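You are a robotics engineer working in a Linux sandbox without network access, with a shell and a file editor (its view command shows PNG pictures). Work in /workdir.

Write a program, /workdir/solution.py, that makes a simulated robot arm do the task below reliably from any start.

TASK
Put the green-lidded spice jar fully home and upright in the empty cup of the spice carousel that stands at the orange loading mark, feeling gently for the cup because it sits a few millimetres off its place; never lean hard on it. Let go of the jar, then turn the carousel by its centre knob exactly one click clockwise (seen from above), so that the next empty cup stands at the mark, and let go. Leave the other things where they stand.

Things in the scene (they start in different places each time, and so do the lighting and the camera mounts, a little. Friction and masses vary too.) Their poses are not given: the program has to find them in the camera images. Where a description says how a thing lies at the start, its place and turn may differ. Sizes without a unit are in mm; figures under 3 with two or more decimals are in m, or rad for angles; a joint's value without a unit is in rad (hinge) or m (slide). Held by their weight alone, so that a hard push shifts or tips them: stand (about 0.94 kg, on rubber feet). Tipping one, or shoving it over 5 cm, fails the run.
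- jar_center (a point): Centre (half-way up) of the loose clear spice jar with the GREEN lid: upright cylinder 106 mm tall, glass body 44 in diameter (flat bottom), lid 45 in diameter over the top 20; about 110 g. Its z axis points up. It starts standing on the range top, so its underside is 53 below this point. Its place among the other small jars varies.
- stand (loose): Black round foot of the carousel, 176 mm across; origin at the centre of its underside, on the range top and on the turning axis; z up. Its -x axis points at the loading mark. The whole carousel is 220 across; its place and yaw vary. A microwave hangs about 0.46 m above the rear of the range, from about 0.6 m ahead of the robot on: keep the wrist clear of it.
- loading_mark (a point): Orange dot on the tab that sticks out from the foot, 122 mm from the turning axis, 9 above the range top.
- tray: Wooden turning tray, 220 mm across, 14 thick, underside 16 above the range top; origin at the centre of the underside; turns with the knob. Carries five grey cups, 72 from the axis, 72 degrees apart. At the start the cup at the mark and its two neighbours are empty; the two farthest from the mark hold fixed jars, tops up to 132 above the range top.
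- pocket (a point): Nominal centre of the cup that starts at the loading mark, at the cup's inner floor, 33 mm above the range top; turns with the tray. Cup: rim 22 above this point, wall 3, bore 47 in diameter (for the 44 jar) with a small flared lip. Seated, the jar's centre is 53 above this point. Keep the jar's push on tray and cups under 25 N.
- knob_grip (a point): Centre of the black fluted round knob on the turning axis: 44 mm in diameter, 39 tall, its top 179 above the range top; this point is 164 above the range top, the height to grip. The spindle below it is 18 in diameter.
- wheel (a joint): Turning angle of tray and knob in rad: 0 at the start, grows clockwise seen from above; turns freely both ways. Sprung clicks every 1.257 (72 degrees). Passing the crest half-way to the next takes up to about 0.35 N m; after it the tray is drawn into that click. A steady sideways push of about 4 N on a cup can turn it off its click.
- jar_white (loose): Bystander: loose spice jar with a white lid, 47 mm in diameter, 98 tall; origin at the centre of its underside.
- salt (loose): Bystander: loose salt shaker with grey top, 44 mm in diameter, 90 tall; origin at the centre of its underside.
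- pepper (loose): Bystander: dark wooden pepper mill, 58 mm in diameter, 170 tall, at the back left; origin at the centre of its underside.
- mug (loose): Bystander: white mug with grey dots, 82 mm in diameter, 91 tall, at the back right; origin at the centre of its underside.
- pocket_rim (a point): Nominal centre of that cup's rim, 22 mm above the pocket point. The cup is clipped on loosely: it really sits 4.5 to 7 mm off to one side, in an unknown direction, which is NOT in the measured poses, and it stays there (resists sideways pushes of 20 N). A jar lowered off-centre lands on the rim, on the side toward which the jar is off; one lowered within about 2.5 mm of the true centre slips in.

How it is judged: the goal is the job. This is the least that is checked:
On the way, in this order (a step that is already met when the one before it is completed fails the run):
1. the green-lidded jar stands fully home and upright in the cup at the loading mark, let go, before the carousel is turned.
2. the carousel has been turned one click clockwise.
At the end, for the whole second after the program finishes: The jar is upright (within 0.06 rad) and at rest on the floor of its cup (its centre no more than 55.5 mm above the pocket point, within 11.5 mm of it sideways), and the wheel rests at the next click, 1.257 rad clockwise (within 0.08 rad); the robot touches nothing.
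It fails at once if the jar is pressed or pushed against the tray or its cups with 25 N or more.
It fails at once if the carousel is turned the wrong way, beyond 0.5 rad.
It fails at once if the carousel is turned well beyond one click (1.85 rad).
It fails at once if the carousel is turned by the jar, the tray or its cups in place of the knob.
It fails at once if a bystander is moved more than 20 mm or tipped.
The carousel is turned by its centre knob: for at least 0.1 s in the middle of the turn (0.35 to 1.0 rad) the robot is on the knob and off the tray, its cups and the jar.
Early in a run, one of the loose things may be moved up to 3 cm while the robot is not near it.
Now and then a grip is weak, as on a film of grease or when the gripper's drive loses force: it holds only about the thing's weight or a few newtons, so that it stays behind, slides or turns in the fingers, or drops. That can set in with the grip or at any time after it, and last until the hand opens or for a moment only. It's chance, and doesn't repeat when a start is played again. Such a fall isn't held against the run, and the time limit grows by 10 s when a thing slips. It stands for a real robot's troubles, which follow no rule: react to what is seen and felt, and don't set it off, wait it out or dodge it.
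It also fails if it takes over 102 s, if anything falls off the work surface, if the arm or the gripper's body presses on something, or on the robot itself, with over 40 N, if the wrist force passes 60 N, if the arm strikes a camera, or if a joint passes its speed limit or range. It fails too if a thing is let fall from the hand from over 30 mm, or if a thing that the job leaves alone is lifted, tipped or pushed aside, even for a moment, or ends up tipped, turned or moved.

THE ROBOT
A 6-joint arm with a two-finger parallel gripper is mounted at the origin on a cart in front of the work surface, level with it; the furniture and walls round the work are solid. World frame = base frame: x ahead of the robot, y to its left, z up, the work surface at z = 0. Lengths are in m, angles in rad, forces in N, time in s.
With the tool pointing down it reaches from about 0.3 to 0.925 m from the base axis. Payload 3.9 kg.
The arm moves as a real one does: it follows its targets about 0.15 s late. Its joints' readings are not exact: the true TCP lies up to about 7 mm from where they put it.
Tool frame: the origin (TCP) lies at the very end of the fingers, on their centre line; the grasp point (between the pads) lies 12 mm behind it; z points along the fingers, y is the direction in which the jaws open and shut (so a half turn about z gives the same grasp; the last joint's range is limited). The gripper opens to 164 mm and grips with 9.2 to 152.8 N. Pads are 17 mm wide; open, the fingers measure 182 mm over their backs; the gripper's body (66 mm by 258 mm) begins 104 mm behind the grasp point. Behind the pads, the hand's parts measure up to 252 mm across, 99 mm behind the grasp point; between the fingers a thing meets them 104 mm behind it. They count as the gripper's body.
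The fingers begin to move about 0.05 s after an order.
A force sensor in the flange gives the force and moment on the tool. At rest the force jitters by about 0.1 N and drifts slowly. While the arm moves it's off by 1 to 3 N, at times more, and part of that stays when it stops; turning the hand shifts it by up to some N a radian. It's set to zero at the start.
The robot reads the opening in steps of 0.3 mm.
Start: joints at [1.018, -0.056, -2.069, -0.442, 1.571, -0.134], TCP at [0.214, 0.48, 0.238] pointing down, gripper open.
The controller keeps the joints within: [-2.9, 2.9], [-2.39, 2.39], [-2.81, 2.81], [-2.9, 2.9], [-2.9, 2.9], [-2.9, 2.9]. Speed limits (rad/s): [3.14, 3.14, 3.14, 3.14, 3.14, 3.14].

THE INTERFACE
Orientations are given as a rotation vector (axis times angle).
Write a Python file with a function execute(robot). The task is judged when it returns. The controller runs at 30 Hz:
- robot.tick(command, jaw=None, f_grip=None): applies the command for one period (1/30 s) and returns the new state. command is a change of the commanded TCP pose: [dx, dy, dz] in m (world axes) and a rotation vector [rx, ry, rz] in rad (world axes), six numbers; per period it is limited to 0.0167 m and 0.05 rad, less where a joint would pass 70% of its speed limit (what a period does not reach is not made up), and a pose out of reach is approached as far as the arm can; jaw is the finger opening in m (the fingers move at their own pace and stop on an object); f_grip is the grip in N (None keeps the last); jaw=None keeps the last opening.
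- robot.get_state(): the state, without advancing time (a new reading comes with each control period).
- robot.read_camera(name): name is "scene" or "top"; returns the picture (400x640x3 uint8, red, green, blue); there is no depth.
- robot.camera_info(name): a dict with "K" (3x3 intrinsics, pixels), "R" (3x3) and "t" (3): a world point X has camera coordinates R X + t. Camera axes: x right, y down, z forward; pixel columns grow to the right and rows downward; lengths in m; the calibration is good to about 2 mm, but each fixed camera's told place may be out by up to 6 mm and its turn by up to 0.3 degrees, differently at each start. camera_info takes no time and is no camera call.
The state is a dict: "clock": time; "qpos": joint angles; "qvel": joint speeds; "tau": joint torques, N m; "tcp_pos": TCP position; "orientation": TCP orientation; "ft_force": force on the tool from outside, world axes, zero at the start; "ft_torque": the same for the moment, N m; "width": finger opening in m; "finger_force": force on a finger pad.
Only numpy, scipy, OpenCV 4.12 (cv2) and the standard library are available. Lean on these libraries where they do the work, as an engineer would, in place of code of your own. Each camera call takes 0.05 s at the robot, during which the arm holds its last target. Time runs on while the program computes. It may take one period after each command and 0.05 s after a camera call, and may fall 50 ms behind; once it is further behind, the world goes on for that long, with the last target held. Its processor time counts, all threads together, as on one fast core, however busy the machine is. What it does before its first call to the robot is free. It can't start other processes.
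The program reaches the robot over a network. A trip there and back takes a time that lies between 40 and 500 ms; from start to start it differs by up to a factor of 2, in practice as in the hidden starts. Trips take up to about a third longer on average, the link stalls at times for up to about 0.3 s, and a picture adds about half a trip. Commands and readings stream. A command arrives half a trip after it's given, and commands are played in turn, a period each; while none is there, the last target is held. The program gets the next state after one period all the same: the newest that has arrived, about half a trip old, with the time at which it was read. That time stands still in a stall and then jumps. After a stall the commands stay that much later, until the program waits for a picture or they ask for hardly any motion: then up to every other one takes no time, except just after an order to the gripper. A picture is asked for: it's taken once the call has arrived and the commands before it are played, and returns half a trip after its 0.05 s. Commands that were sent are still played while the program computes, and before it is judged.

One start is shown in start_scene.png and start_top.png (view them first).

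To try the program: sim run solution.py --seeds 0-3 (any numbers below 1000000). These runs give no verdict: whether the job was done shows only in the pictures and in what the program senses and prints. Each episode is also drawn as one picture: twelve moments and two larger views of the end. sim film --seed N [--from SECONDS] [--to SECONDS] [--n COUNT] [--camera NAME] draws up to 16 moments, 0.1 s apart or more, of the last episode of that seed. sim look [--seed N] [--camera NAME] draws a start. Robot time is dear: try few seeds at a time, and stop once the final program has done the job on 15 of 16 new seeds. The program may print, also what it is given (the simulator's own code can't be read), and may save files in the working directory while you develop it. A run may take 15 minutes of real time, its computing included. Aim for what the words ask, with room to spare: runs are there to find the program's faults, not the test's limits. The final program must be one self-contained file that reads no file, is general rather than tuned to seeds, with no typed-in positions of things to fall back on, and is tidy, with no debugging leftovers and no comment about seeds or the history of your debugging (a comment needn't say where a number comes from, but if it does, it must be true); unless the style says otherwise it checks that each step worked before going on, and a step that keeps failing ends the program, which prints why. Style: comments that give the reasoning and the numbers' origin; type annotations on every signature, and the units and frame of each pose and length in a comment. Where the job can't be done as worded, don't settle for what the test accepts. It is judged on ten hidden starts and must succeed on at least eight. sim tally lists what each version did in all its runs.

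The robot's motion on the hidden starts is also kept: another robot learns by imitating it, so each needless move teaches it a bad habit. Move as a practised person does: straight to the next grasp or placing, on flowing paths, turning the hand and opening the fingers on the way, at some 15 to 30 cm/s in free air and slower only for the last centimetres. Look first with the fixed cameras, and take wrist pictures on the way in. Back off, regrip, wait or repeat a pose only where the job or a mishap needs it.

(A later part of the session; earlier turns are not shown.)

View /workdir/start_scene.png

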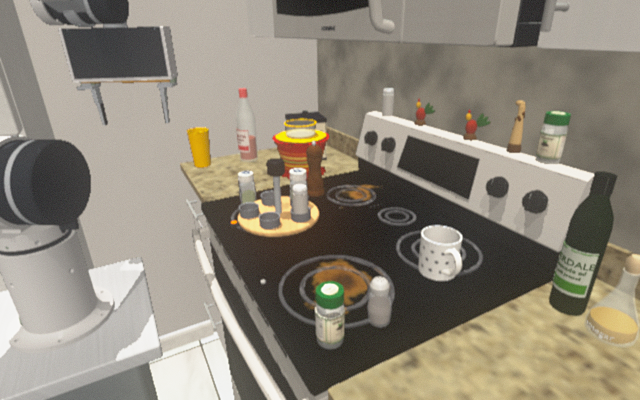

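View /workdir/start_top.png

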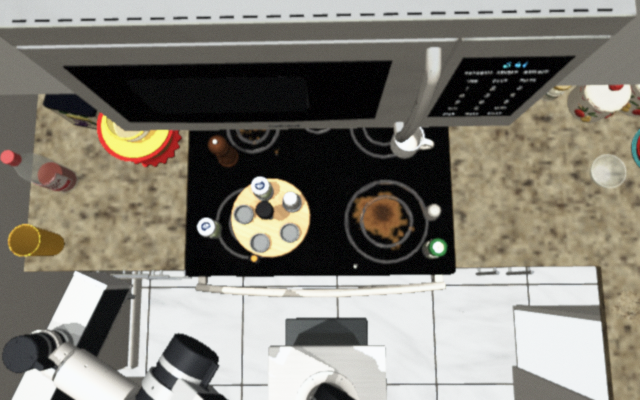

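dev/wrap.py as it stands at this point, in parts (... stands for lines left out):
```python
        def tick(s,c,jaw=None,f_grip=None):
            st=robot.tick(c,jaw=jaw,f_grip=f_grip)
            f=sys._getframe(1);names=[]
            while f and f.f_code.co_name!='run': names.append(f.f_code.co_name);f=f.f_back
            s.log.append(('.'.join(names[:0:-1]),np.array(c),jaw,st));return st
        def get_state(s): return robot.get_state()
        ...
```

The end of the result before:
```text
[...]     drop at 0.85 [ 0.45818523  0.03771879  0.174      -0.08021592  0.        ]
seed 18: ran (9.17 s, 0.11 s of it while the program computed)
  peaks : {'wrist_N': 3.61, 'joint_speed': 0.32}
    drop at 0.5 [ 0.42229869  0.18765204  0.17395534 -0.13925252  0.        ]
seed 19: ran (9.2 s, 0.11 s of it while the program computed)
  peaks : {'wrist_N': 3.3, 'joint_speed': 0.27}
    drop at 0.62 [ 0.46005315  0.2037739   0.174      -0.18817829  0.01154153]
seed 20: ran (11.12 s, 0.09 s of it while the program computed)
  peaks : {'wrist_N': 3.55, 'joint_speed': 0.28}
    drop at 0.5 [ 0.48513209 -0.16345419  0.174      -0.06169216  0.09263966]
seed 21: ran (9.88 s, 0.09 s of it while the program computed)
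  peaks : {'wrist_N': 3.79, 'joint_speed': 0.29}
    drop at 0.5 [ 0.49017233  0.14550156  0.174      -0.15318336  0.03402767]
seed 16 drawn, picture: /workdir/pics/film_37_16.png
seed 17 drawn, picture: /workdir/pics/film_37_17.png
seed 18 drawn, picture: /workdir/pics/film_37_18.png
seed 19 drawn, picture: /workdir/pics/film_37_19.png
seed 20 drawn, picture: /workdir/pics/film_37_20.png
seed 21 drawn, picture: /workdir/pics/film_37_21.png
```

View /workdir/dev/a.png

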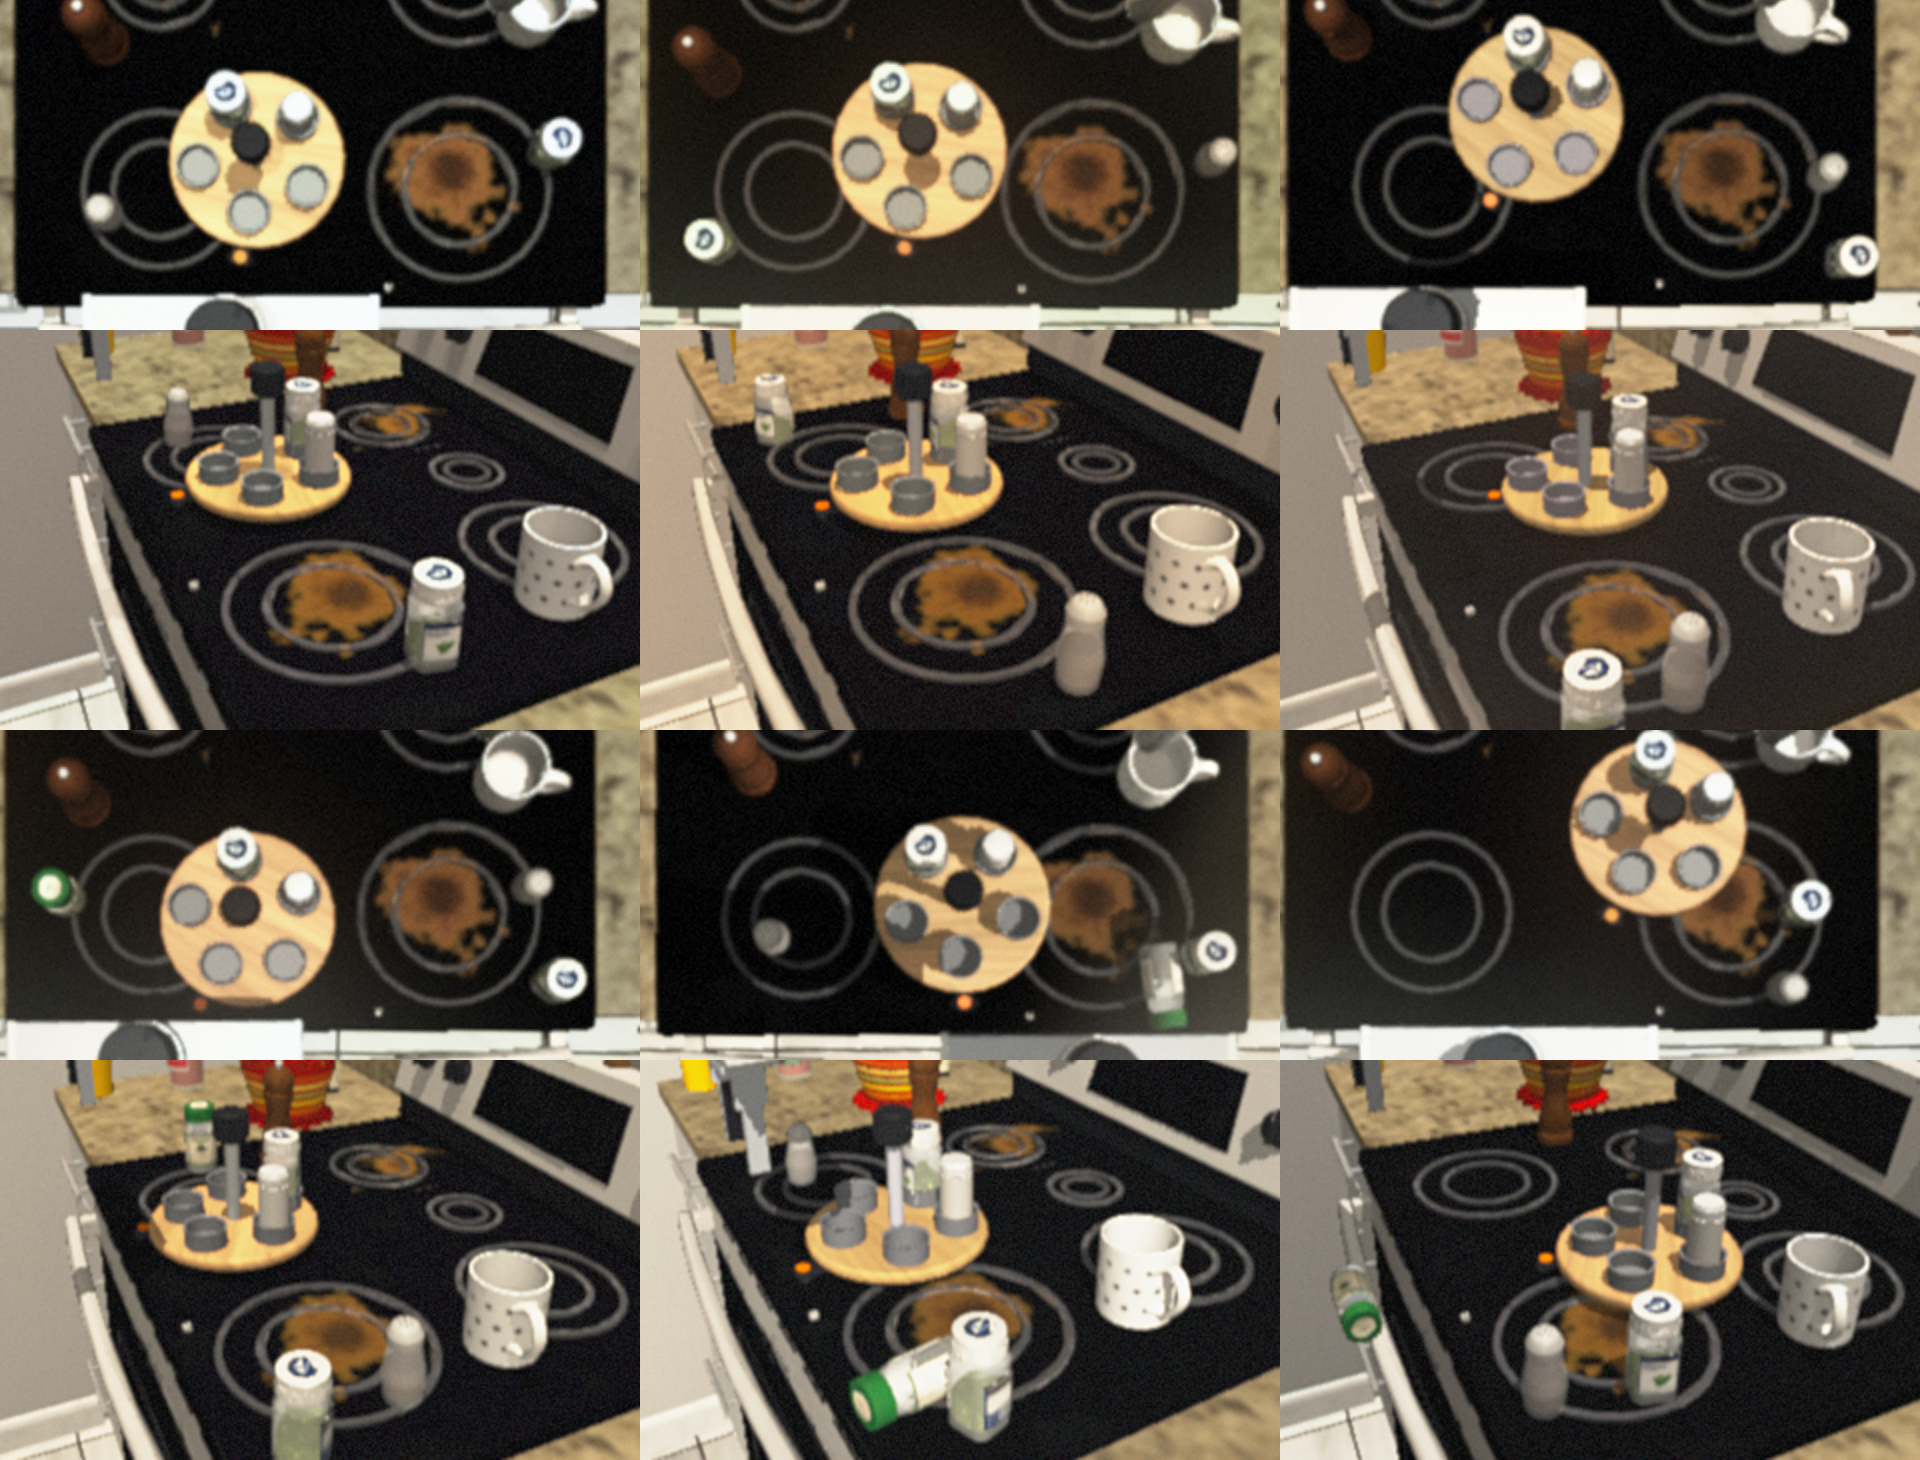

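```bash
cd /workdir; python3 dev/ev.py 16 17 18 19 20 21; cp solution.py dev/v1.py; cat > solution.py <<'E'
"""Seat the green-lidded jar in the carousel's loading cup, then turn the carousel one click.

Units are m, rad, N and s throughout. Two frames are in use, both with x ahead, y left, z up:
  * the arm frame: the base frame as the joint readings give it;
  * the map frame: the base frame as the top camera gives it.
They differ by up to about a centimetre, more than the pads or the cup allow, so the top camera
also measures where the hand is before each fine move. The scene camera can see under the hand; it
is used only for changes (a thing was moved, the jar slid), so that its own errors cancel.
"""
from __future__ import annotations

from dataclasses import dataclass
from typing import Any, Callable

import cv2
import numpy as np
from scipy.ndimage import convolve1d, uniform_filter1d
from scipy.spatial.transform import Rotation

cv2.setNumThreads(1)  # the processor time of all threads counts

Array = np.ndarray
Feature = Callable[[Array], Array]  # colours (..., 3) -> how much they look like a thing
Leg = tuple[Array, float]  # the hand pose at which it ends (see `pose`), and a speed [m/s]

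# Sizes, and heights above the range top [m], from the task's description.
JAR_HEIGHT, LID_RADIUS, LID_HEIGHT = 0.106, 0.0225, 0.020
TRAY_RADIUS, TRAY_BOTTOM, TRAY_TOP = 0.110, 0.016, 0.030
CUP_ORBIT, CUP_RADIUS, CUP_FLOOR, CUP_RIM = 0.072, 0.0265, 0.033, 0.055
MARK_ORBIT, MARK_HEIGHT = 0.122, 0.009
CLICK = 2 * np.pi / 5  # [rad]

# The hand [m, tool frame]. All but the first were measured, in pictures or by touch.
GRASP_BACK = 0.012  # from the TCP back to the grasp point
HAND_TOP, HAND_HALF = 0.250, (0.032, 0.129)  # the body's white top: behind the grasp point; size
SENSOR_BACK = 0.240  # grasp point to force sensor, from moment / force in sideways contacts
WRIST_BACK = 0.300  # grasp point to the part of the wrist that is level with the microwave

PAD_TRIM = 0.0027  # [m] on the knob, the pads were felt this much farther out than the top implies
WRIST_MAX_X = 0.510  # [m, arm frame] keeps the wrist 3 cm short of the microwave's handle

# Heights of the grasp point above the jar's underside [m].
GRIP_Z = 0.092  # the pads span the whole lid, and the jar hangs upright of itself
LOOK_Z = 0.110  # the finger tips are just beside the lid, which the scene camera still sees
HOVER_Z = 0.150  # the finger tips are well above it and its neighbours
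# Heights of the grasp point [m, arm frame].
KNOB_Z = 0.166  # on the knob, with the finger tips 15 mm above the seated jar
CLEAR_Z = 0.212  # finger tips above the knob; a held jar passes 2 cm above the other loose jars

WIDE = 0.118  # [m] jaws that pass the lid even if the jar was moved 3 cm and the hand is 6 mm off
OPEN = 0.068  # [m] jaws with 11 mm to spare on each side of lid or knob
SHUT = 0.030  # [m] well inside any grip
LIGHT = 9.2  # [N] the least grip: ample for 110 g, yet the jar slides at under 20 N, short of 25
FIRM = 22.0  # [N] on the knob: twice the click's 0.35 N m at a friction of 0.75
FAST, SLOW = 0.26, 0.10  # [m/s] in free air; on the last centimetres
PERIOD = 1 / 30  # [s]

# The arm yields only about 1 mm per 8 N and the link is slow, so no reaction to a force comes in
# time. While feeling, the target therefore never leads the last known height by more than LEAD,
# which caps the push near 14 N however late the readings are.
LEAD = 0.0017  # [m]
RIM_TOUCH = 2.5  # [N] seven times the noise of the vertical force
FLOOR_TOUCH = 4.0  # [N] higher, for the jar may rub on the cup's wall

# The range top [m, map frame], as a grid of (x, y) on which things are searched for.
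CELL = 0.002
GRID = np.stack(np.meshgrid(np.arange(0.32, 0.76, CELL), np.arange(-0.44, 0.44, CELL),
                            indexing="ij"), axis=-1)


class Failure(Exception):
    """The job cannot go on."""


class Mishap(Exception):
    """A step went wrong in a way that a fresh look and another try may mend."""


class LeftBehind(Mishap):
    """The fingers slid off the jar as they rose, so it should still stand below them."""


def unit(angle: float | Array) -> Array:
    """Horizontal unit vector(s) at `angle` [rad] from +x."""
    return np.stack([np.cos(angle), np.sin(angle)], axis=-1)


def bearing(vector: Array) -> float:
    """Angle [rad] of a vector's horizontal part from +x."""
    return float(np.arctan2(vector[1], vector[0]))


def wrap(angle: float) -> float:
    """The same angle [rad] within +-pi."""
    return (angle + np.pi) % (2 * np.pi) - np.pi


def apart(a: Array, b: Array) -> Array:
    """Horizontal distance(s) [m] between points or poses of one frame."""
    return np.linalg.norm(a[..., :2] - b[..., :2], axis=-1)


def share_along(points: Array, start: Array, end: Array) -> Array:
    """How far (0 to 1) from `start` to `end` a leg passes nearest to `points` [m, one frame]."""
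    leg = end[:2] - start[:2]
    return np.clip((points - start[:2]) @ leg / max(leg @ leg, 1e-12), 0, 1)


# ---------------------------------------------------------------------------------------- vision

def greenness(rgb: Array) -> Array:
    """Near 1 on the lid and 0 on grey, yellow and brown; a ratio, so shade matters little."""
    excess = rgb[..., 1] - np.maximum(rgb[..., 0], rgb[..., 2])
    return np.clip(excess / (rgb[..., 1] + 20) / 0.25, 0, 1)


def faint_green(rgb: Array) -> Array:
    """Like greenness, but it also answers to a lid that is washed out by glare in the lens."""
    excess = rgb[..., 1] - np.maximum(rgb[..., 0], rgb[..., 2])
    return 0.3 * greenness(rgb) + 0.7 * np.clip((excess + 4) / 16, 0, 1)


def green_over_red(rgb: Array) -> Array:
    """Less choosy than greenness but linear, so the lid's edge is placed right on any ground."""
    return np.clip(rgb[..., 1] - rgb[..., 0], -30, 90) / 40


def greyness(rgb: Array) -> Array:
    """Higher on a cup than on the wood round it; a ratio, so shade matters little."""
    return (rgb[..., 2] - rgb[..., 0]) / (rgb[..., 0] + rgb[..., 2] + 30)


def woodiness(rgb: Array) -> Array:
    """1 on the tray, lit or shaded; 0 on the black range top and on grey."""
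    return np.clip((rgb[..., 0] - rgb[..., 2]) / 60, 0, 1)


def redness(rgb: Array) -> Array:
    """Brightness of the red channel, in which the tray and the lid's label have sharp edges."""
    return rgb[..., 0] / 255


def whiteness(rgb: Array) -> Array:
    """Near 1 on white things only."""
    return rgb.min(axis=-1) / 255


def cylinder(centre: Array, radius: float, bottom: float, top: float) -> Array:
    """Points (n, 3) on both rims of an upright cylinder [m, map frame]."""
    rim = centre + radius * unit(np.linspace(0, 2 * np.pi, 48, endpoint=False))
    return np.vstack([np.column_stack([rim, np.full(len(rim), z)]) for z in (bottom, top)])


def lid_shape(centre: Array, base: float) -> Array:
    """The lid of a jar at `centre` whose underside is at height `base` [m, map frame]."""
    return cylinder(centre, LID_RADIUS, base + JAR_HEIGHT - LID_HEIGHT, base + JAR_HEIGHT)


def tray_shape(axis: Array) -> Array:
    """The tray about `axis` [m, map frame]."""
    return cylinder(axis, TRAY_RADIUS, TRAY_BOTTOM, TRAY_TOP)


def ring_mean(plan: Array, inner: float, outer: float) -> Array:
    """Mean of a picture on GRID over a ring (radii [m]) about each cell."""
    n = int(outer / CELL) + 1
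    radius = np.hypot(*np.mgrid[-n:n + 1, -n:n + 1]) * CELL
    ring = ((radius >= inner) & (radius <= outer)).astype(np.float32)
    return cv2.filter2D(plan.astype(np.float32), -1, ring / ring.sum())


class View:
    """One picture with its camera's calibration."""

    ZOOM = 4  # outlines are matched in steps of a quarter of a pixel

    def __init__(self, robot: Any, name: str) -> None:
        self.rgb = robot.read_camera(name).astype(np.float32)
        info = robot.camera_info(name)
        self.K, self.R, self.t = (np.asarray(info[key], float) for key in "KRt")

    def project(self, points: Array) -> Array:
        """Pixels (column, row) of points (..., 3) [m, map frame]."""
        rays = (points @ self.R.T + self.t) @ self.K.T
        return rays[..., :2] / rays[..., 2:]

    def colours(self, places: Array, height: float) -> Array:
        """Colours at places (rows, columns, 2) on a level plane [m, map frame]."""
        pixels = self.project(np.insert(places, 2, height, axis=-1)).astype(np.float32)
        return cv2.remap(self.rgb, pixels, None, cv2.INTER_LINEAR, borderMode=cv2.BORDER_REPLICATE)

    def match(self, shape: Array, feature: Feature, reach: int,
              about: Array | float = 0.0) -> tuple[Array, float]:
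        """Shift [pixels, up to `reach`] that lays a convex shape's outline on the picture.

        `shape` is (n, 3) [m, map frame], and is first shifted by `about` [pixels]. Only the step
        across the outline counts, so a partly hidden thing is still found. The score that is also
        returned is about 0.7 for a step of 1 all round.
        """
        pixels = self.project(shape) + about
        corner = np.floor(pixels.min(axis=0)) - 4
        size = (np.ceil(pixels.max(axis=0)) + 4 - corner).astype(int)
        mask = np.zeros(size[::-1] * self.ZOOM, np.uint8)
        hull = cv2.convexHull(np.round((pixels - corner) * self.ZOOM * 16).astype(np.int32))
        mask = cv2.fillConvexPoly(mask, hull, 255, cv2.LINE_AA, shift=4).astype(np.float32)
        step = (cv2.GaussianBlur(mask, (0, 0), 0.4 * self.ZOOM)
                - cv2.GaussianBlur(mask, (0, 0), 1.2 * self.ZOOM))
        to_picture = np.column_stack([np.eye(2) / self.ZOOM, corner - reach])
        patch = cv2.warpAffine(self.rgb, to_picture, ((size + 2 * reach) * self.ZOOM).tolist(),
                               flags=cv2.INTER_LINEAR | cv2.WARP_INVERSE_MAP,
                               borderMode=cv2.BORDER_REPLICATE)
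        scores = cv2.matchTemplate(feature(patch), 2 * step / np.abs(step).sum(), cv2.TM_CCORR)
        _, best, _, peak = cv2.minMaxLoc(scores)
        # The centroid of the peak's tip places it finer than one step.
        rows, columns = np.indices(scores.shape)
        near = np.hypot(columns - peak[0], rows - peak[1]) < self.ZOOM
        tip = cv2.moments(np.clip(scores - 0.95 * best, 0, None) * near)
        if tip["m00"] > 0:
            peak = (tip["m10"] / tip["m00"], tip["m01"] / tip["m00"])
        return np.array(peak) / self.ZOOM - reach, best

    def metres(self, shape: Array, shift: Array, axes: Array = np.eye(3)[:2]) -> Array:
        """How far [m] along two `axes` (map frame) a shape moves for a `shift` [pixels]."""
        centre = shape.mean(axis=0)
        slope = (self.project(centre + 1e-3 * axes) - self.project(centre)).T / 1e-3
        return np.linalg.solve(slope, shift)

    def offset(self, shape: Array, feature: Feature, reach: int,
               about: Array | float = 0.0) -> tuple[Array, float]:
        """Like `match`, but the shift is given as a level move (x, y) [m, map frame]."""
        shift, score = self.match(shape, feature, reach, about)
        return self.metres(shape, shift), score


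@dataclass
class Carousel:
    """Where the carousel stands."""

    axis: Array  # (x, y) of the turning axis [m, map frame]
    cup: Array  # (x, y) of the loading cup's true centre [m, map frame]
    mark: float  # bearing of the loading mark from the axis [rad]


def find_axis(top: View) -> Array:
    """(x, y) of the turning axis [m, map frame]: the centre of a wooden ring on black."""
    plan = top.colours(GRID, TRAY_TOP)
    wood = (plan[..., 0] > 110) & (greyness(plan) < -0.08)
    fit = ring_mean(wood, 0.100, 0.108) - ring_mean(wood, 0.113, 0.122)
    if fit.max() < 0.3:
        raise Failure("the carousel is not in view")
    axis = GRID[np.unravel_index(fit.argmax(), fit.shape)]
    return axis + top.offset(cylinder(axis, TRAY_RADIUS, TRAY_TOP - 0.002, TRAY_TOP), redness, 3)[0]


def find_carousel(top: View) -> Carousel:
    """The carousel, from a top picture in which its three front cups are empty."""
    axis = find_axis(top)
    # The mark is an orange peak 5 degrees wide on its orbit; a burner's brown stain is a broad one.
    angles = np.radians(np.arange(0, 360, 0.5))
    orbits = MARK_ORBIT + np.array([-0.003, 0, 0.003])  # [m]
    colours = top.colours(axis + unit(angles)[:, None] * orbits[:, None], MARK_HEIGHT).mean(axis=1)
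    orange = uniform_filter1d(colours[:, 0] - colours[:, 2], 9, mode="wrap")
    orange -= np.maximum(np.roll(orange, 14), np.roll(orange, -14))
    if orange.max() < 25:
        raise Failure("the loading mark is not in view")
    mark = float(angles[orange.argmax()])
    # Shadows pull all cups' outlines the same way by up to 3 mm. The two neighbours sit at their
    # nominal places, so their apparent offset is that pull, and it is taken off.
    places = axis + CUP_ORBIT * unit(mark + CLICK * np.array([0, -1, 1]))
    own, left, right = (top.offset(cylinder(place, CUP_RADIUS, TRAY_TOP, CUP_RIM), greyness, 4)[0]
                        for place in places)
    return Carousel(axis, places[0] + own - (left + right) / 2, mark)


def find_lid(top: View, base: float) -> Array:
    """(x, y) [m, map frame] of the upright jar, given the height `base` [m] of its underside."""
    green = greenness(top.colours(GRID, base + JAR_HEIGHT))
    fit = ring_mean(green, 0.016, 0.021) - ring_mean(green, 0, 0.009)  # a ring round a pale label
    if fit.max() < 0.45:
        raise Failure("no upright green-lidded jar is in view")
    place = GRID[np.unravel_index(fit.argmax(), fit.shape)]
    label = cylinder(place, 0.0145, base + JAR_HEIGHT, base + JAR_HEIGHT)
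    return place + top.offset(label, redness, 2)[0]


def match_lid(scene: View, shape: Array, reach: int, about: Array | float = 0.0) -> Array | None:
    """Shift [pixels] of the lid from `shape` [m, map frame] as in `View.match`; None if unseen."""
    rough, score = scene.match(shape, faint_green, reach, about)
    if score < 0.13:  # a half-hidden lid in glare scores 0.2, other things under 0.1
        return None
    return rough + scene.match(shape, green_over_red, 2, about + rough)[0]


def find_clutter(top: View, jar: Array, axis: Array) -> Array:
    """Points (n, 2) on the pale tops of the salt, the white jar and the mug [m, map frame]."""
    plan = top.colours(GRID, 0.095)
    pale = (plan.min(axis=-1) > 115) & (np.ptp(plan, axis=-1) < 0.25 * plan.max(axis=-1))
    pale = cv2.morphologyEx(pale.astype(np.uint8), cv2.MORPH_OPEN, np.ones((6, 6), np.uint8))
    points = GRID[pale > 0]
    on_range = (points[:, 0] > 0.36) & (np.abs(points[:, 1]) < 0.33)  # not floor or counter
    return points[on_range & (apart(points, jar) > 0.03) & (apart(points, axis) > 0.125)]


# ---------------------------------------------------------------------------------------- motion

def pose(place: Array, height: float, yaw: float, lean: float) -> Array:
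    """A hand pose: the grasp point's x, y, z [m, arm frame], then yaw and lean [rad].

    At yaw 0 the jaws shut along y. Lean tips the wrist back about the jaws' axis, which leaves
    the pads flat on an upright cylinder.
    """
    return np.array([place[0], place[1], height, yaw, lean])


def at_height(hand: Array, height: float) -> Array:
    """The same hand pose at another `height` [m, arm frame]."""
    return pose(hand, height, hand[3], hand[4])


def lean_for(place: Array, yaw: float) -> float:
    """Least lean [rad] that keeps the wrist off the microwave at `place` [m, arm frame]."""
    return float(np.arcsin(np.clip((place[0] - WRIST_MAX_X) / (WRIST_BACK * np.cos(yaw)), 0, 0.4)))


class Arm:
    """The robot, with the commanded hand pose kept track of."""

    def __init__(self, robot: Any) -> None:
        self.robot = robot
        self.state = robot.get_state()
        self.readings = [self.state]  # each reading once, however long the link stalls
        self.tcp = np.array(self.state["tcp_pos"])  # commanded [m, arm frame]
        self.rotation = Rotation.from_rotvec(self.state["orientation"])  # commanded, arm frame
        self.target = np.array([*self.position, bearing(self.rotation.apply([1, 0, 0])), 0.0])

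    @property
    def position(self) -> Array:
        """The grasp point as last read [m, arm frame]."""
        back = Rotation.from_rotvec(self.state["orientation"]).apply([0, 0, -GRASP_BACK])
        return self.state["tcp_pos"] + back

    @property
    def empty(self) -> bool:
        """Whether the jaws have shut past the size of the jar and the knob."""
        return self.state["width"] < 0.040

    def white_top(self) -> Array:
        """Corners (4, 3) of the white top of the hand's body, as last read [m, arm frame]."""
        corners = np.array([[sx * HAND_HALF[0], sy * HAND_HALF[1], -HAND_TOP]
                            for sx in (-1, 1) for sy in (-1, 1)])
        return self.position + Rotation.from_rotvec(self.state["orientation"]).apply(corners)

    def step(self, hand: Array, jaw: float | None = None, force: float | None = None) -> None:
        """Command a hand pose for one period, with a jaw opening [m] and grip [N] if given."""
        rotation = Rotation.from_euler("ZYX", [hand[3], -hand[4], np.pi])
        tcp = hand[:3] + rotation.apply([0, 0, GRASP_BACK])
        turn = (rotation * self.rotation.inv()).as_rotvec()
        self.state = self.robot.tick([*(tcp - self.tcp), *turn], jaw=jaw, f_grip=force)
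        self.target, self.tcp, self.rotation = hand.copy(), tcp, rotation
        if self.state["clock"] > self.readings[-1]["clock"]:
            self.readings.append(self.state)

    def wait(self, done: Callable[[], bool], limit: float) -> bool:
        """Hold still until `done`, for at most `limit` [s]; say whether it came true."""
        for _ in range(round(limit / PERIOD)):
            if done():
                return True
            self.step(self.target)
        return done()

    def gather(self, count: int) -> None:
        """Hold still for `count` fresh readings."""
        wanted = len(self.readings) + count
        self.wait(lambda: len(self.readings) >= wanted, count * PERIOD + 1.0)

    def settle(self, within: float) -> None:
        """Hold still until the hand is `within` [m] of its target."""
        if not self.wait(lambda: np.linalg.norm(self.position - self.target[:3]) < within, 3.0):
            raise Failure("the arm does not reach its target")

    def path(self, legs: list[Leg], blend: float) -> Array:
        """Hand poses, one a period, along `legs` from the present target.

        Averaging over `blend` [s] rounds the corners and eases the start and the end.
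        """
        corners, times = [self.target], [0.0]
        for end, speed in legs:
            change = end - corners[-1]
            turning = np.linalg.norm(change[3:]) / 1.1  # [rad/s] the command limit is 1.5
            times.append(times[-1] + max(np.linalg.norm(change[:3]) / speed, turning, 1e-3))
            corners.append(end)
        clock = np.arange(-blend / 2, times[-1] + blend / 2 + PERIOD, PERIOD)
        poses = np.column_stack([np.interp(clock, times, part) for part in np.transpose(corners)])
        window = np.hanning(2 * round(blend / 2 / PERIOD) + 1)
        return convolve1d(poses, window / window.sum(), axis=0, mode="nearest")[1:]

    def move(self, legs: list[Leg], jaw: float | None = None, blend: float = 0.4,
             check: Callable[[], None] = lambda: None) -> None:
        """Run along `legs` in one flow, setting the `jaw` [m] on the way; `check` may raise."""
        for hand in self.path(legs, blend):
            self.step(hand, jaw)
            jaw = None
            check()

    def look(self, camera: str) -> View:
        """Take a picture, and the reading that goes with it."""
        view = View(self.robot, camera)
        self.state = self.robot.get_state()
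        return view

    def wrench(self, count: int, skip: int = 0) -> Array:
        """Mean force [N] and moment [N m] (arm frame) of `count` readings, but the last `skip`."""
        chosen = self.readings[-(count + skip):][:count]
        return np.mean([[*each["ft_force"], *each["ft_torque"]] for each in chosen], axis=0)

    def lever(self, below: float) -> Array:
        """From the sensor to the point `below` [m] under the grasp point [m, arm frame]."""
        return self.rotation.apply([0, 0, SENSOR_BACK]) - [0, 0, below]

    def push(self, tare: Array, below: float, slack: float) -> Array:
        """Sideways push (x, y) [N, arm frame] beyond `slack` [N], `below` [m] the grasp point.

        It is worked out from the moment, which on this long lever is ten times less noisy than
        the force. `tare` is the wrench in free air. It is capped at 8 N to keep yielding smooth.
        """
        load, lever = self.wrench(2) - tare, self.lever(below)
        push = (np.array([load[4], -load[3]]) + lever[:2] * load[2]) / lever[2]
        size = max(float(np.linalg.norm(push)), 1e-6)
        return push / size * np.clip(size - slack, 0, 8)

    def grip(self) -> bool:
        """Grip the jar or the knob lightly, once more if the force is lacking; say if it holds."""
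        for _ in range(3):
            self.step(self.target, SHUT, LIGHT)
            self.wait(lambda: self.state["width"] < 0.047, 1.5)
            if self.wait(lambda: self.empty or self.state["finger_force"] > 0.8 * LIGHT, 0.5):
                return not self.empty and self.state["width"] < 0.047
            self.release()
        return False

    def release(self, opening: float = OPEN) -> None:
        """Open the jaws to `opening` [m], and wait until they are nearly there."""
        self.step(self.target, opening)
        if not self.wait(lambda: self.state["width"] > opening - 0.018, 2.5):
            raise Failure("the jaws do not open")


# ------------------------------------------------------------------------------------------- job

class CupSearch:
    """A belief over where the hand must be for the jar to slip into the cup."""

    STEP = 0.0005  # [m]
    CAPTURE = 0.003  # [m] the flared lip guides the jar in from this far off

    def __init__(self, seen: Array) -> None:
        """Start from the cameras' estimate `seen` (x, y) [m, arm frame], good to a few mm."""
        away = np.stack(np.mgrid[-24:25, -24:25], axis=-1) * self.STEP
        self.spots = seen + away  # [m, arm frame]
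        self.belief = (1 + np.sum(away ** 2, axis=-1) / 0.0035 ** 2) ** -2.0
        self.aim = seen  # (x, y) to try next [m, arm frame]

    def missed(self, tried: Array, contact: Array) -> None:
        """At `tried` [m, arm frame] the rim bore on the jar at `contact` [m] from its centre."""
        off = tried - self.spots
        distance = np.linalg.norm(off, axis=-1) + 1e-9
        # The rim bears about 14 mm out on the side to which the jar is off, and the sensor's
        # noise blurs that point by as much: only a hint, so its weight is bounded.
        self.belief *= np.exp(np.clip(off @ contact / distance / 0.014, -1, 1))
        self.belief[distance < self.CAPTURE] *= 0.03
        size = 2 * round(self.CAPTURE / self.STEP) + 1
        disc = cv2.getStructuringElement(cv2.MORPH_ELLIPSE, (size, size)).astype(float)
        chance = cv2.filter2D(self.belief, -1, disc)
        self.aim = self.spots[np.unravel_index(chance.argmax(), chance.shape)]


class Job:
    """The steps of the task, and what is known of the scene."""

    def __init__(self, robot: Any) -> None:
        self.arm = Arm(robot)
        top, scene = self.arm.look("top"), self.arm.look("scene")
        self.offset = np.zeros(2)  # map frame minus arm frame (x, y) near the hand [m]
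        self.locate_hand(top)
        self.carousel = find_carousel(top)
        # Where the scene camera shows the tray, against where the map puts it [pixels].
        self.tray_bias = scene.match(tray_shape(self.carousel.axis), woodiness, 12)[0]
        self.locate_jar(top, scene)

    def locate_hand(self, top: View) -> None:
        """Measure the offset of the two frames about here; keep the last if the hand is hidden."""
        offset, score = top.offset(self.arm.white_top(), whiteness, 10)
        if score > 0.1:
            self.offset = offset + PAD_TRIM * unit(bearing(self.arm.position))

    def locate_jar(self, top: View, scene: View) -> None:
        """Find the loose jar and its neighbours in two pictures with the arm out of the way."""
        self.jar, self.base = find_lid(top, 0.0), 0.0  # (x, y); underside's height [m, map frame]
        if apart(self.jar, self.carousel.axis) < TRAY_RADIUS:  # it fell there: in a cup, or on one
            seen = self.lid_off(scene, find_lid(top, CUP_FLOOR), CUP_FLOOR, 0.0)
            self.base = CUP_RIM if seen is None else CUP_FLOOR + seen[1]
            self.jar = find_lid(top, self.base)
        self.clutter = find_clutter(top, self.jar, self.carousel.axis)
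        bias = match_lid(scene, lid_shape(self.jar, self.base), 5, self.tray_bias)
        self.lid_bias = self.tray_bias if bias is None else self.tray_bias + bias  # [pixels]

    def lid_off(self, scene: View, place: Array, base: float, yaw: float) -> Array | None:
        """How far [m] a jar at the carousel is from `place` and `base` [m, map frame], if seen.

        One camera gives two directions only: along the bearing `yaw` [rad], and up.
        """
        shape = lid_shape(place, base)
        shift = match_lid(scene, shape, 17, self.tray_bias)
        if shift is None:
            return None
        along, up = scene.metres(shape, shift, np.array([[*unit(yaw), 0], [0, 0, 1]]))
        # Against the cup's floor as felt, this match reads 1.2 mm low.
        return np.array([along, up + 0.0012]) if abs(along) < 0.015 else None

    def follow_carousel(self, scene: View) -> None:
        """Update the carousel's place if it has been shifted."""
        old = self.carousel
        moved = np.zeros(2)  # [m, map frame]
        for reach in (20, 2):  # the second pass takes out the error of perspective
            step, score = scene.offset(tray_shape(old.axis + moved), woodiness, reach,
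                                       self.tray_bias)
            moved += step
        if score > 0.15 and np.linalg.norm(moved) > 0.003:
            self.carousel = Carousel(old.axis + moved, old.cup + moved, old.mark)
            print(f"The carousel has been moved by {np.linalg.norm(moved) * 1e3:.0f} mm.")

    def follow_jar(self, scene: View) -> None:
        """Update the standing jar's place if it has been shifted."""
        moved = np.zeros(2)  # [m, map frame]
        for reach in (24, 3):
            shape = lid_shape(self.jar + moved, self.base)
            shift = match_lid(scene, shape, reach, self.lid_bias)
            if shift is None or (reach > 3 and np.linalg.norm(shift) < 1.2):
                return  # hidden, or no more than the hand's shadow explains
            moved += scene.metres(shape, shift)
        if np.linalg.norm(moved) > 0.045:
            raise Mishap("the jar is not where it was")
        self.jar = self.jar + moved
        print(f"The jar has been moved by {np.linalg.norm(moved) * 1e3:.0f} mm.")

    def skirt(self, start: Array, end: Array, clearance: float) -> list[Array]:
        """The hand pose, if one is needed, that takes a leg round the front of the knob.

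        `start` and `end` are hand poses; `clearance` [m] is kept from the turning axis.
        """
        axis = self.carousel.axis - self.offset
        share = share_along(axis, start, end)
        via = start + share * (end - start)
        if apart(via, axis) >= clearance or not 0.05 < share < 0.9:
            return []
        side = unit(bearing(end - start) + np.pi / 2)
        via[:2] = axis - np.sign(side[0]) * side * clearance
        return [via]

    def grasp_yaw(self) -> float:
        """Yaw [rad] for picking that keeps the fingers away from the jar's neighbours."""
        if self.base > 0:  # on the carousel, the jaws must lie across the radius
            return wrap(2 * bearing(self.jar - self.carousel.axis)) / 2
        # A slightly negative yaw shuts the jaws nearly along the scene camera's line of sight, so
        # they centre the jar in the direction in which that camera measures worst. Near the
        # microwave it matters more, for there the long hand must lie parallel to its front.
        yaws = np.linspace(-0.7, 0.7, 29)
        cost = np.abs(yaws + 0.1) * (0.04 if self.jar[0] > WRIST_MAX_X else 0.02)  # [m per rad]
        if len(self.clutter):
            across = (WIDE / 2 + 0.005) * unit(yaws + np.pi / 2)
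            fingers = self.jar + np.stack([across, -across])
            room = apart(fingers[:, :, None], self.clutter).min(axis=(0, 2))
            cost -= np.minimum(room, 0.045)  # [m] enough even if a neighbour is moved by 3 cm
        return float(yaws[cost.argmin()])

    def over_jar(self, height: float, yaw: float) -> Array:
        """Hand pose at `yaw` [rad], with the grasp point `height` [m] over the jar's underside."""
        # The lean is kept as far as the cup, where the folded elbow allows no more than this.
        most = np.clip((np.linalg.norm(self.carousel.cup) - 0.36) / WRIST_BACK, 0, 0.2)
        lean = min(max(lean_for(self.jar, yaw), lean_for(self.carousel.cup, 0)), most)
        return pose(self.jar - self.offset, self.base + height, yaw, lean)

    def pick(self) -> None:
        """Go to the jar, look once more with the fingers wide beside it, and grip its lid."""
        arm, yaw = self.arm, self.grasp_yaw()
        hover = self.over_jar(HOVER_Z, yaw)
        route = [(hand, FAST) for hand in [*self.skirt(arm.target, hover, 0.15), hover]]
        arm.move([*route, (self.over_jar(LOOK_Z, yaw), SLOW)], jaw=WIDE)
        scene = arm.look("scene")  # first, for the hand must be at rest in the other picture
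        self.locate_hand(arm.look("top"))
        self.follow_jar(scene)
        # The jaws narrow as the hand centres itself, so that neither finger meets the jar early.
        grasp = self.over_jar(GRIP_Z, yaw)
        for hand in arm.path([(grasp, SLOW)], blend=0.3):
            arm.step(hand, min(OPEN + 2 * apart(arm.position, grasp), WIDE))
        arm.wait(lambda: apart(arm.position, grasp) < 0.006, 1.0)
        arm.step(grasp, SHUT, LIGHT)
        self.follow_carousel(arm.look("scene"))  # while the jaws shut
        if not arm.grip():
            raise Mishap("the jaws got no hold of the jar")

    def check_held(self) -> None:
        """Raise a Mishap if the jar has gone from the fingers."""
        if self.arm.empty:
            if self.base == 0 and apart(self.arm.position, self.jar - self.offset) < 0.010:
                raise LeftBehind("the jar stayed behind")
            raise Mishap("the jar slipped out of the fingers")

    def carry(self) -> None:
        """Take the jar to just above the loading cup."""
        arm, carousel = self.arm, self.carousel
        # Jaws roughly across the radius leave room for the knob. At 27 mm above the rims the jar
        # clears them even if it slides down as far as the finger tips.
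        end = pose(carousel.cup - self.offset, CUP_RIM + 0.027 + GRIP_Z,
                   0.5 * wrap(carousel.mark - np.pi), arm.target[4])
        lifted = at_height(arm.target, end[2])
        route = [lifted, *self.skirt(lifted, end, 0.115), end]
        # It goes higher only if it would pass within 6 cm of a bystander.
        clutter = self.clutter - self.offset
        if any((apart(clutter, a + np.outer(share_along(clutter, a, b), b - a)) < 0.06).any()
               for a, b in zip(route, route[1:])):
            route = [at_height(hand, CLEAR_Z) for hand in route] + [end]
        arm.move([(hand, FAST) for hand in route], check=self.check_held)

    def jar_in_hand(self, scene: View, hang: float) -> tuple[Array, float]:
        """The held jar's offset (x, y) from the grasp point, and how far below it its underside is.

        Both are in [m, arm frame]; `hang` is the latter as known so far. The jaws fix the jar
        sideways, so it can only be off along the pads or in height.
        """
        here, yaw = self.arm.position, self.arm.target[3]
        seen = self.lid_off(scene, here[:2] + self.offset, here[2] - hang, yaw)
        return (np.zeros(2), hang) if seen is None else (seen[0] * unit(yaw), hang - seen[1])

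    def feel_down(self, lowest: float, hang: float, tare: Array, touch: float,
                  speed: float | None = None) -> bool:
        """Lower the jar's underside to `lowest` [m, arm frame]; say if `touch` [N] stops it first.

        The underside is `hang` [m] below the grasp point, and `tare` is the wrench in free air.
        Without a `speed` [m/s] the descent is held to LEAD. All the while the hand yields to the
        cup's lip and wall, long before the 4 N that would turn the tray off its click.
        """
        arm = self.arm
        for _ in range(round(8 / PERIOD)):
            self.check_held()
            pressed = [each["ft_force"][2] - tare[2] > touch for each in arm.readings[-4:]]
            if all(pressed):  # a jar that slides off the lip presses only for a moment
                return True
            hand, creep = arm.target.copy(), arm.position[2] - LEAD
            if pressed[-1]:
                hand[2] = max(hand[2], creep)
            elif (arm.position[2] if speed is None else hand[2]) < lowest + hang:
                return False
            elif speed is None:
                hand[2] = np.clip(creep, hand[2] - 0.0005, hand[2])
            else:
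                hand[2] -= speed * PERIOD
            hand[:2] += arm.push(tare, hang, slack=0.4) * 0.0015 * PERIOD  # 1.5 mm/s per N
            arm.step(hand)
        raise Failure("the arm does not go down")

    def lower(self, hang: float) -> bool:
        """Lower the jar, its underside `hang` [m] below the grasp point; say whether it touched.

        It creeps only past the rim and on to the floor, whose heights are known to about 2 mm.
        """
        self.arm.settle(0.003)
        tare = self.arm.wrench(4)
        return (self.feel_down(CUP_RIM - 0.003, hang, tare, RIM_TOUCH)
                or self.feel_down(CUP_FLOOR + 0.0035, hang, tare, FLOOR_TOUCH, speed=0.035)
                or self.feel_down(CUP_FLOOR - 0.005, hang, tare, FLOOR_TOUCH))

    def rim_contact(self, hang: float) -> Array:
        """Where the rim bears on the jar's underside, `hang` [m] below the grasp point.

        The answer is (x, y) from the jar's centre [m, arm frame].
        """
        arm = self.arm
        free = arm.wrench(10, skip=6)  # just before the touch, for the sensor's error wanders
        arm.gather(11)
        load, lever = arm.wrench(10) - free, arm.lever(hang)
        point = (np.array([-load[4], load[3]]) + lever[2] * load[:2]) / max(load[2], RIM_TOUCH)
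        return point - lever[:2]

    def seat(self) -> None:
        """Feel for the cup, lower the jar to its floor and let go."""
        arm = self.arm
        arm.settle(0.003)
        self.locate_hand(arm.look("top"))
        scene = arm.look("scene")
        self.check_held()
        self.follow_carousel(scene)
        aside, hang = self.jar_in_hand(scene, GRIP_Z)
        yaw, lean = arm.target[3:]
        search = CupSearch(self.carousel.cup - self.offset - aside)
        arm.move([(pose(search.aim, CUP_RIM + 0.012 + hang, yaw, lean), SLOW),
                  (pose(search.aim, CUP_RIM + 0.002 + hang, yaw, lean), SLOW / 2)],
                 blend=0.3, check=self.check_held)
        for _ in range(16):
            touched = self.lower(hang)
            on_rim = touched and arm.position[2] - hang > CUP_RIM - 0.006
            contact = self.rim_contact(hang) if on_rim else np.zeros(2)
            arm.step(at_height(arm.target, arm.position[2]))  # stop pressing
            # The jar may have slid in the fingers, so a picture must confirm how deep it is.
            hang = self.jar_in_hand(arm.look("scene"), hang)[1]
            if arm.position[2] - hang < CUP_FLOOR + 0.005:
                arm.release()
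                return
            if not touched:  # the fingers slid down the jar: take a fresh grip where it stands
                arm.release()
                if not arm.grip():
                    raise Mishap("the jar slipped on the rim")
            if on_rim or not touched:
                print("The jar is on the rim; feeling on.")
                search.missed(arm.target[:2], contact)
            else:  # it stuck half-way: this is the place, and the hand has yielded towards it
                search.aim = arm.target[:2]
            clear = CUP_RIM + 0.0025 + hang
            arm.move([(at_height(arm.target, clear), 0.03),
                      (pose(search.aim, clear, yaw, lean), 0.03)], blend=0.2, check=self.check_held)
            arm.gather(6)  # for the arm to come off the rim before the sensor is zeroed
        raise Failure("the jar does not go into the cup")

    def look_again(self) -> None:
        """Withdraw to where the arm hides nothing on the range top, and find the jar anew."""
        arm = self.arm
        arm.release()
        above = at_height(arm.target, max(arm.target[2], CUP_FLOOR + HOVER_Z))
        arm.move([(above, FAST), (pose(np.array([0.31, above[1]]), CLEAR_Z, 0, 0), FAST)])
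        scene, top = arm.look("scene"), arm.look("top")
        self.follow_carousel(scene)
        self.locate_jar(top, scene)

    def load(self) -> None:
        """Bring the jar home in the loading cup, picking it up again if it slips."""
        for _ in range(4):
            try:
                self.pick()
                self.carry()
                self.seat()
                return
            except LeftBehind as mishap:
                print(f"Gripping again: {mishap}.")
                self.arm.release(WIDE)
            except Mishap as mishap:
                print(f"Looking again: {mishap}.")
                self.look_again()
                if apart(self.jar, self.carousel.cup) < 0.008 and self.base < CUP_FLOOR + 0.005:
                    return  # it fell home
        raise Failure("the jar could not be brought to the cup")

    def twist(self, angle: float, tare: Array) -> None:
        """Turn the lightly gripped knob clockwise by `angle` [rad]; `tare` is the free wrench.

        The stand only rests on its feet, so the hand yields to sideways pushes: slowly, for with
        this stiff arm and slow link a quicker answer would overshoot.
        """
        arm = self.arm
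        ease = 0.0004 * PERIOD  # [m per N] each period
        for _ in range(round(1 / PERIOD)):
            push = arm.push(tare, 0.0, slack=1.5)
            if np.linalg.norm(push) < 3:  # [N] centred well enough to squeeze
                break
            arm.step(arm.target + [*(push * ease), 0, 0, 0])
        arm.step(arm.target, SHUT, FIRM)
        yielded = np.zeros(2)  # [m, arm frame]
        for hand in arm.path([(arm.target - [0, 0, 0, angle, 0], FAST)], blend=0.5):
            yielded += arm.push(tare, 0.0, slack=1.5) * ease
            arm.step(hand + [*yielded, 0, 0, 0])
        arm.gather(3)  # the arm is still catching up

    def turn(self, angle: float) -> None:
        """Grip the knob, turn it clockwise by `angle` [rad], let go and withdraw."""
        arm = self.arm
        axis = self.carousel.axis - self.offset  # [m, arm frame]
        # Turning evenly about yaw 0 keeps the lean pointing away from the microwave throughout,
        # and sliding the open fingers on and off from the side keeps the hand's body below it.
        yaw = angle / 2
        lean = lean_for(axis, yaw)
        arm.move([(at_height(arm.target, max(arm.target[2], KNOB_Z + 0.004)), FAST),
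                  (pose(axis - 0.055 * unit(yaw), KNOB_Z + 0.004, yaw, lean), FAST),
                  (pose(axis, KNOB_Z, yaw, lean), 1.5 * SLOW)], jaw=OPEN)
        arm.settle(0.003)
        tare = arm.wrench(3)
        if arm.grip():
            self.twist(angle, tare)
        arm.release()
        yaw = arm.target[3]
        # Far enough back for the top camera to see the jar, but within the arm's reach.
        back = np.array([max(0.31, axis[0] - 0.19), axis[1] + 0.03])
        arm.move([(pose(axis - 0.055 * unit(yaw), KNOB_Z + 0.015, yaw, lean), FAST),
                  (pose(back, CLEAR_Z, 0, 0), FAST)])

    def turned(self) -> float:
        """How far [rad] the seated jar has gone round clockwise, as the top camera shows it."""
        self.arm.settle(0.02)
        top = self.arm.look("top")
        axis, jar = find_axis(top), find_lid(top, CUP_FLOOR)
        if abs(apart(jar, axis) - CUP_ORBIT) > 0.012:
            raise Failure("the jar does not stand in its cup")
        return wrap(bearing(self.carousel.cup - self.carousel.axis) - bearing(jar - axis))

    def advance(self) -> None:
        """Turn the carousel to the next click, again if the knob slips in the fingers."""
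        turned = 0.0  # [rad] clockwise
        for _ in range(3):
            self.turn(CLICK - turned)
            turned = self.turned()
            if abs(turned - CLICK) < 0.07:
                print(f"Done: the jar is seated and the carousel is turned by {turned:.2f} rad.")
                return
            print(f"The carousel stands at {turned:.2f} rad, not at the next click.")
        raise Failure("the carousel could not be turned one click")


def execute(robot: Any) -> None:
    """Do the task, or print why it had to stop."""
    try:
        job = Job(robot)
        job.load()
        job.advance()
    except Failure as failure:
        print(f"Stopped: {failure}.")
E
python3 - <<'E'
t=open('/workdir/dev/wrap.py').read()
t=t.replace("f.f_code.co_name!='run'","f.f_code.co_name not in('load','advance','execute')")
open('/workdir/dev/wrap.py','w').write(t)
E
cat > dev/x_diag.py <<'E'

def _diag():
    jih,low,tw,rc=Job.jar_in_hand,Job.lower,Job.twist,Job.rim_contact
    def a(self,s,h):
        r=jih(self,s,h); print('  inhand',np.round(r[0]*1e3,1),round(r[1]*1e3,1),'UNSEEN' if r[1]==h else ''); return r
    def b(self,h):
        p=self.arm.target[:2].copy(); r=low(self,h); print('  stop',r,round((self.arm.position[2]-h-CUP_FLOOR)*1e3,1),'yield',np.round((self.arm.target[:2]-p)*1e3,1)); return r
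    def c(self,an,tare):
        p=self.arm.target[:2].copy(); n=len(self.arm.readings); tw(self,an,tare)
        F=np.array([r['ft_force'] for r in self.arm.readings[n:]])-tare[:3]
        print('  knob yield',np.round((self.arm.target[:2]-p)*1e3,1),'endF',np.round(F[-1],1),'max',np.linalg.norm(F,axis=1).max().round(1),'lean',self.arm.target[4].round(2))
    def d(self,h):
        r=rc(self,h); print('  contact',np.round(r*1e3),'at',np.round(self.arm.target[:2]*1e3,1)); return r
    Job.jar_in_hand,Job.lower,Job.twist,Job.rim_contact=a,b,c,d
_diag()
E
cd dev; cat > t7.py <<'E'
from t5 import *
import glob,time
# replay the vision on every stored first look, and score lid matches in all stored scene pictures
st=pickle.load(open('ex0.pkl','rb'))[1][0][2]
class Q:
    def __init__(s,d): s.d=d
    def read_camera(s,n): return s.d[n][0]
    def camera_info(s,n): return s.d[n][1]
    def get_state(s): return st
D=[(s,load(s)) for s in range(16)]+[(s,{p[0]:(p[1],p[2]) for p in run(s)[1][:2]}) for s in range(16,22)]
for s,d in D:
    J=S.Job(Q(d));c=J.carousel;v=V(*d['scene'])
    herbs=max([v.match(S.lid_shape(p,-0.04),S.faint_green,12)[1] for p in J.clutter[::60]])
    print(s,c.axis*1e3,'%.1f'%(1e3*np.linalg.norm(c.cup-c.axis-0.072*S.unit(c.mark))),J.jar*1e3,J.lid_bias-J.tray_bias,'score %.2f others %.2f yaw %.2f'%(v.match(S.lid_shape(J.jar,0),S.faint_green,9)[1],herbs,J.grasp_yaw()),J.offset*1e3)
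for s in (12,):
    print([round(V(p[1],p[2]).match(S.lid_shape(p[3]['tcp_pos'][:2],p[3]['tcp_pos'][2]-0.08),S.faint_green,20)[1],2) for p in run(s)[1] if p[0]=='scene' and p[3]['width']<0.05][:8])
E
python3 t7.py
```

```text
16 pick@0.5 carry@6.1 release@7.9 stand_back@8.2 gather@9.7
17 pick@0.4 carry@5.6 release@7.9 stand_back@8.0 gather@9.6
18 pick@0.5 carry@4.2 release@5.4 stand_back@5.4 gather@7.0
19 pick@0.6 carry@4.1 WEAK(4.2-4.5 f3.6) release@5.6 stand_back@5.8 gather@7.0
20 pick@0.5 carry@6.0 release@7.4 stand_back@7.5 gather@8.9
21 pick@0.6 carry@4.3 release@5.8 stand_back@5.9 gather@7.6
0 [518.    71.51] 6.4 [519.76 278.79] [0.03 0.32] score 0.53 others 0.10 yaw -0.10 [6.67 4.02]
1 [498.81 -24.32] 6.6 [ 533.66 -234.49] [1.42 0.72] score 0.53 others 0.05 yaw -0.10 [-1.95  7.46]
2 [511.55   5.44] 6.2 [ 552.28 -192.5 ] [-0.83  0.11] score 0.52 others 0.05 yaw -0.10 [5.91 4.83]
3 [514.07  69.21] 5.4 [ 441.3  -217.14] [-1.28 -0.41] score 0.69 others 0.12 yaw -0.10 [ 1.37 -1.24]
4 [486.11 125.86] 5.3 [ 504.2  -237.81] [1.96 0.39] score 0.68 others 0.05 yaw -0.10 [-0.25  2.5 ]
5 [519.23  92.47] 6.3 [437.06 312.49] [-0.39  1.03] score 0.76 others 0.14 yaw -0.10 [2.7 1.2]
6 [524.02  98.89] 4.1 [ 396.16 -188.13] [-0.26 -0.2 ] score 0.75 others 0.09 yaw -0.10 [-0.03  0.78]
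7 [499.41 141.54] 6.8 [ 487.4  -232.51] [-1.1  1.3] score 0.69 others 0.07 yaw -0.10 [0.06 1.4 ]
8 [506.14 135.52] 5.4 [ 401.76 -240.4 ] [ 0.06 -0.32] score 0.86 others 0.07 yaw -0.10 [1.81 1.26]
9 [555.78   5.09] 7.0 [ 417.28 -174.74] [-1.47  1.97] score 0.72 others 0.08 yaw -0.40 [8.82 5.24]
10 [546.15 -58.46] 5.0 [388.32 233.65] [-0.56  0.67] score 0.52 others 0.02 yaw -0.10 [2.15 3.21]
11 [482.16  55.11] 7.3 [ 406.44 -184.77] [0.49 0.61] score 0.71 others 0.08 yaw 0.45 [-5.1   0.84]
12 [513.3   90.32] 6.7 [ 424.85 -312.99] [1.46 2.28] score 0.75 others 0.09 yaw -0.10 [2.2  5.66]
13 [519.36 117.56] 4.8 [ 571.07 -246.97] [-0.8   0.18] score 0.51 others 0.11 yaw -0.10 [4.17 5.11]
14 [599.56  53.05] 5.0 [ 521.61 -214.17] [-0.3   0.91] score 0.73 others 0.03 yaw 0.40 [-1.91  8.38]
15 [546.32  51.68] 5.3 [381.73 296.21] [-0.55 -0.11] score 0.75 others 0.12 yaw -0.10 [1.17 5.33]
16 [521.02  79.72] 7.0 [ 446.13 -241.48] [-0.52  0.08] score 0.79 others 0.09 yaw -0.10 [-1.84 -1.35]
17 [517.56  35.42] 5.5 [ 431.92 -283.76] [1.86 0.12] score 0.87 others 0.05 yaw -0.10 [-3.11  4.69]
18 [562.93  82.13] 5.4 [400.25 220.42] [-0.75  0.28] score 0.60 others 0.07 yaw -0.10 [3.54 4.24]
19 [512.68  90.29] 6.2 [513.45 319.08] [ 0.16 -0.31] score 0.60 others 0.08 yaw -0.10 [3.11 6.86]
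20 [502.72  -2.37] 6.1 [ 537.61 -247.94] [-1.05 -0.15] score 0.51 others 0.10 yaw -0.10 [-1.19 -2.2 ]
21 [578.18 -71.12] 6.4 [487.63 261.75] [-0.88  0.13] score 0.66 others 0.10 yaw -0.10 [4.72 9.79]
[0.37, 0.2, 0.38, 0.21, 0.21, 0.21, 0.24, 0.24]
```

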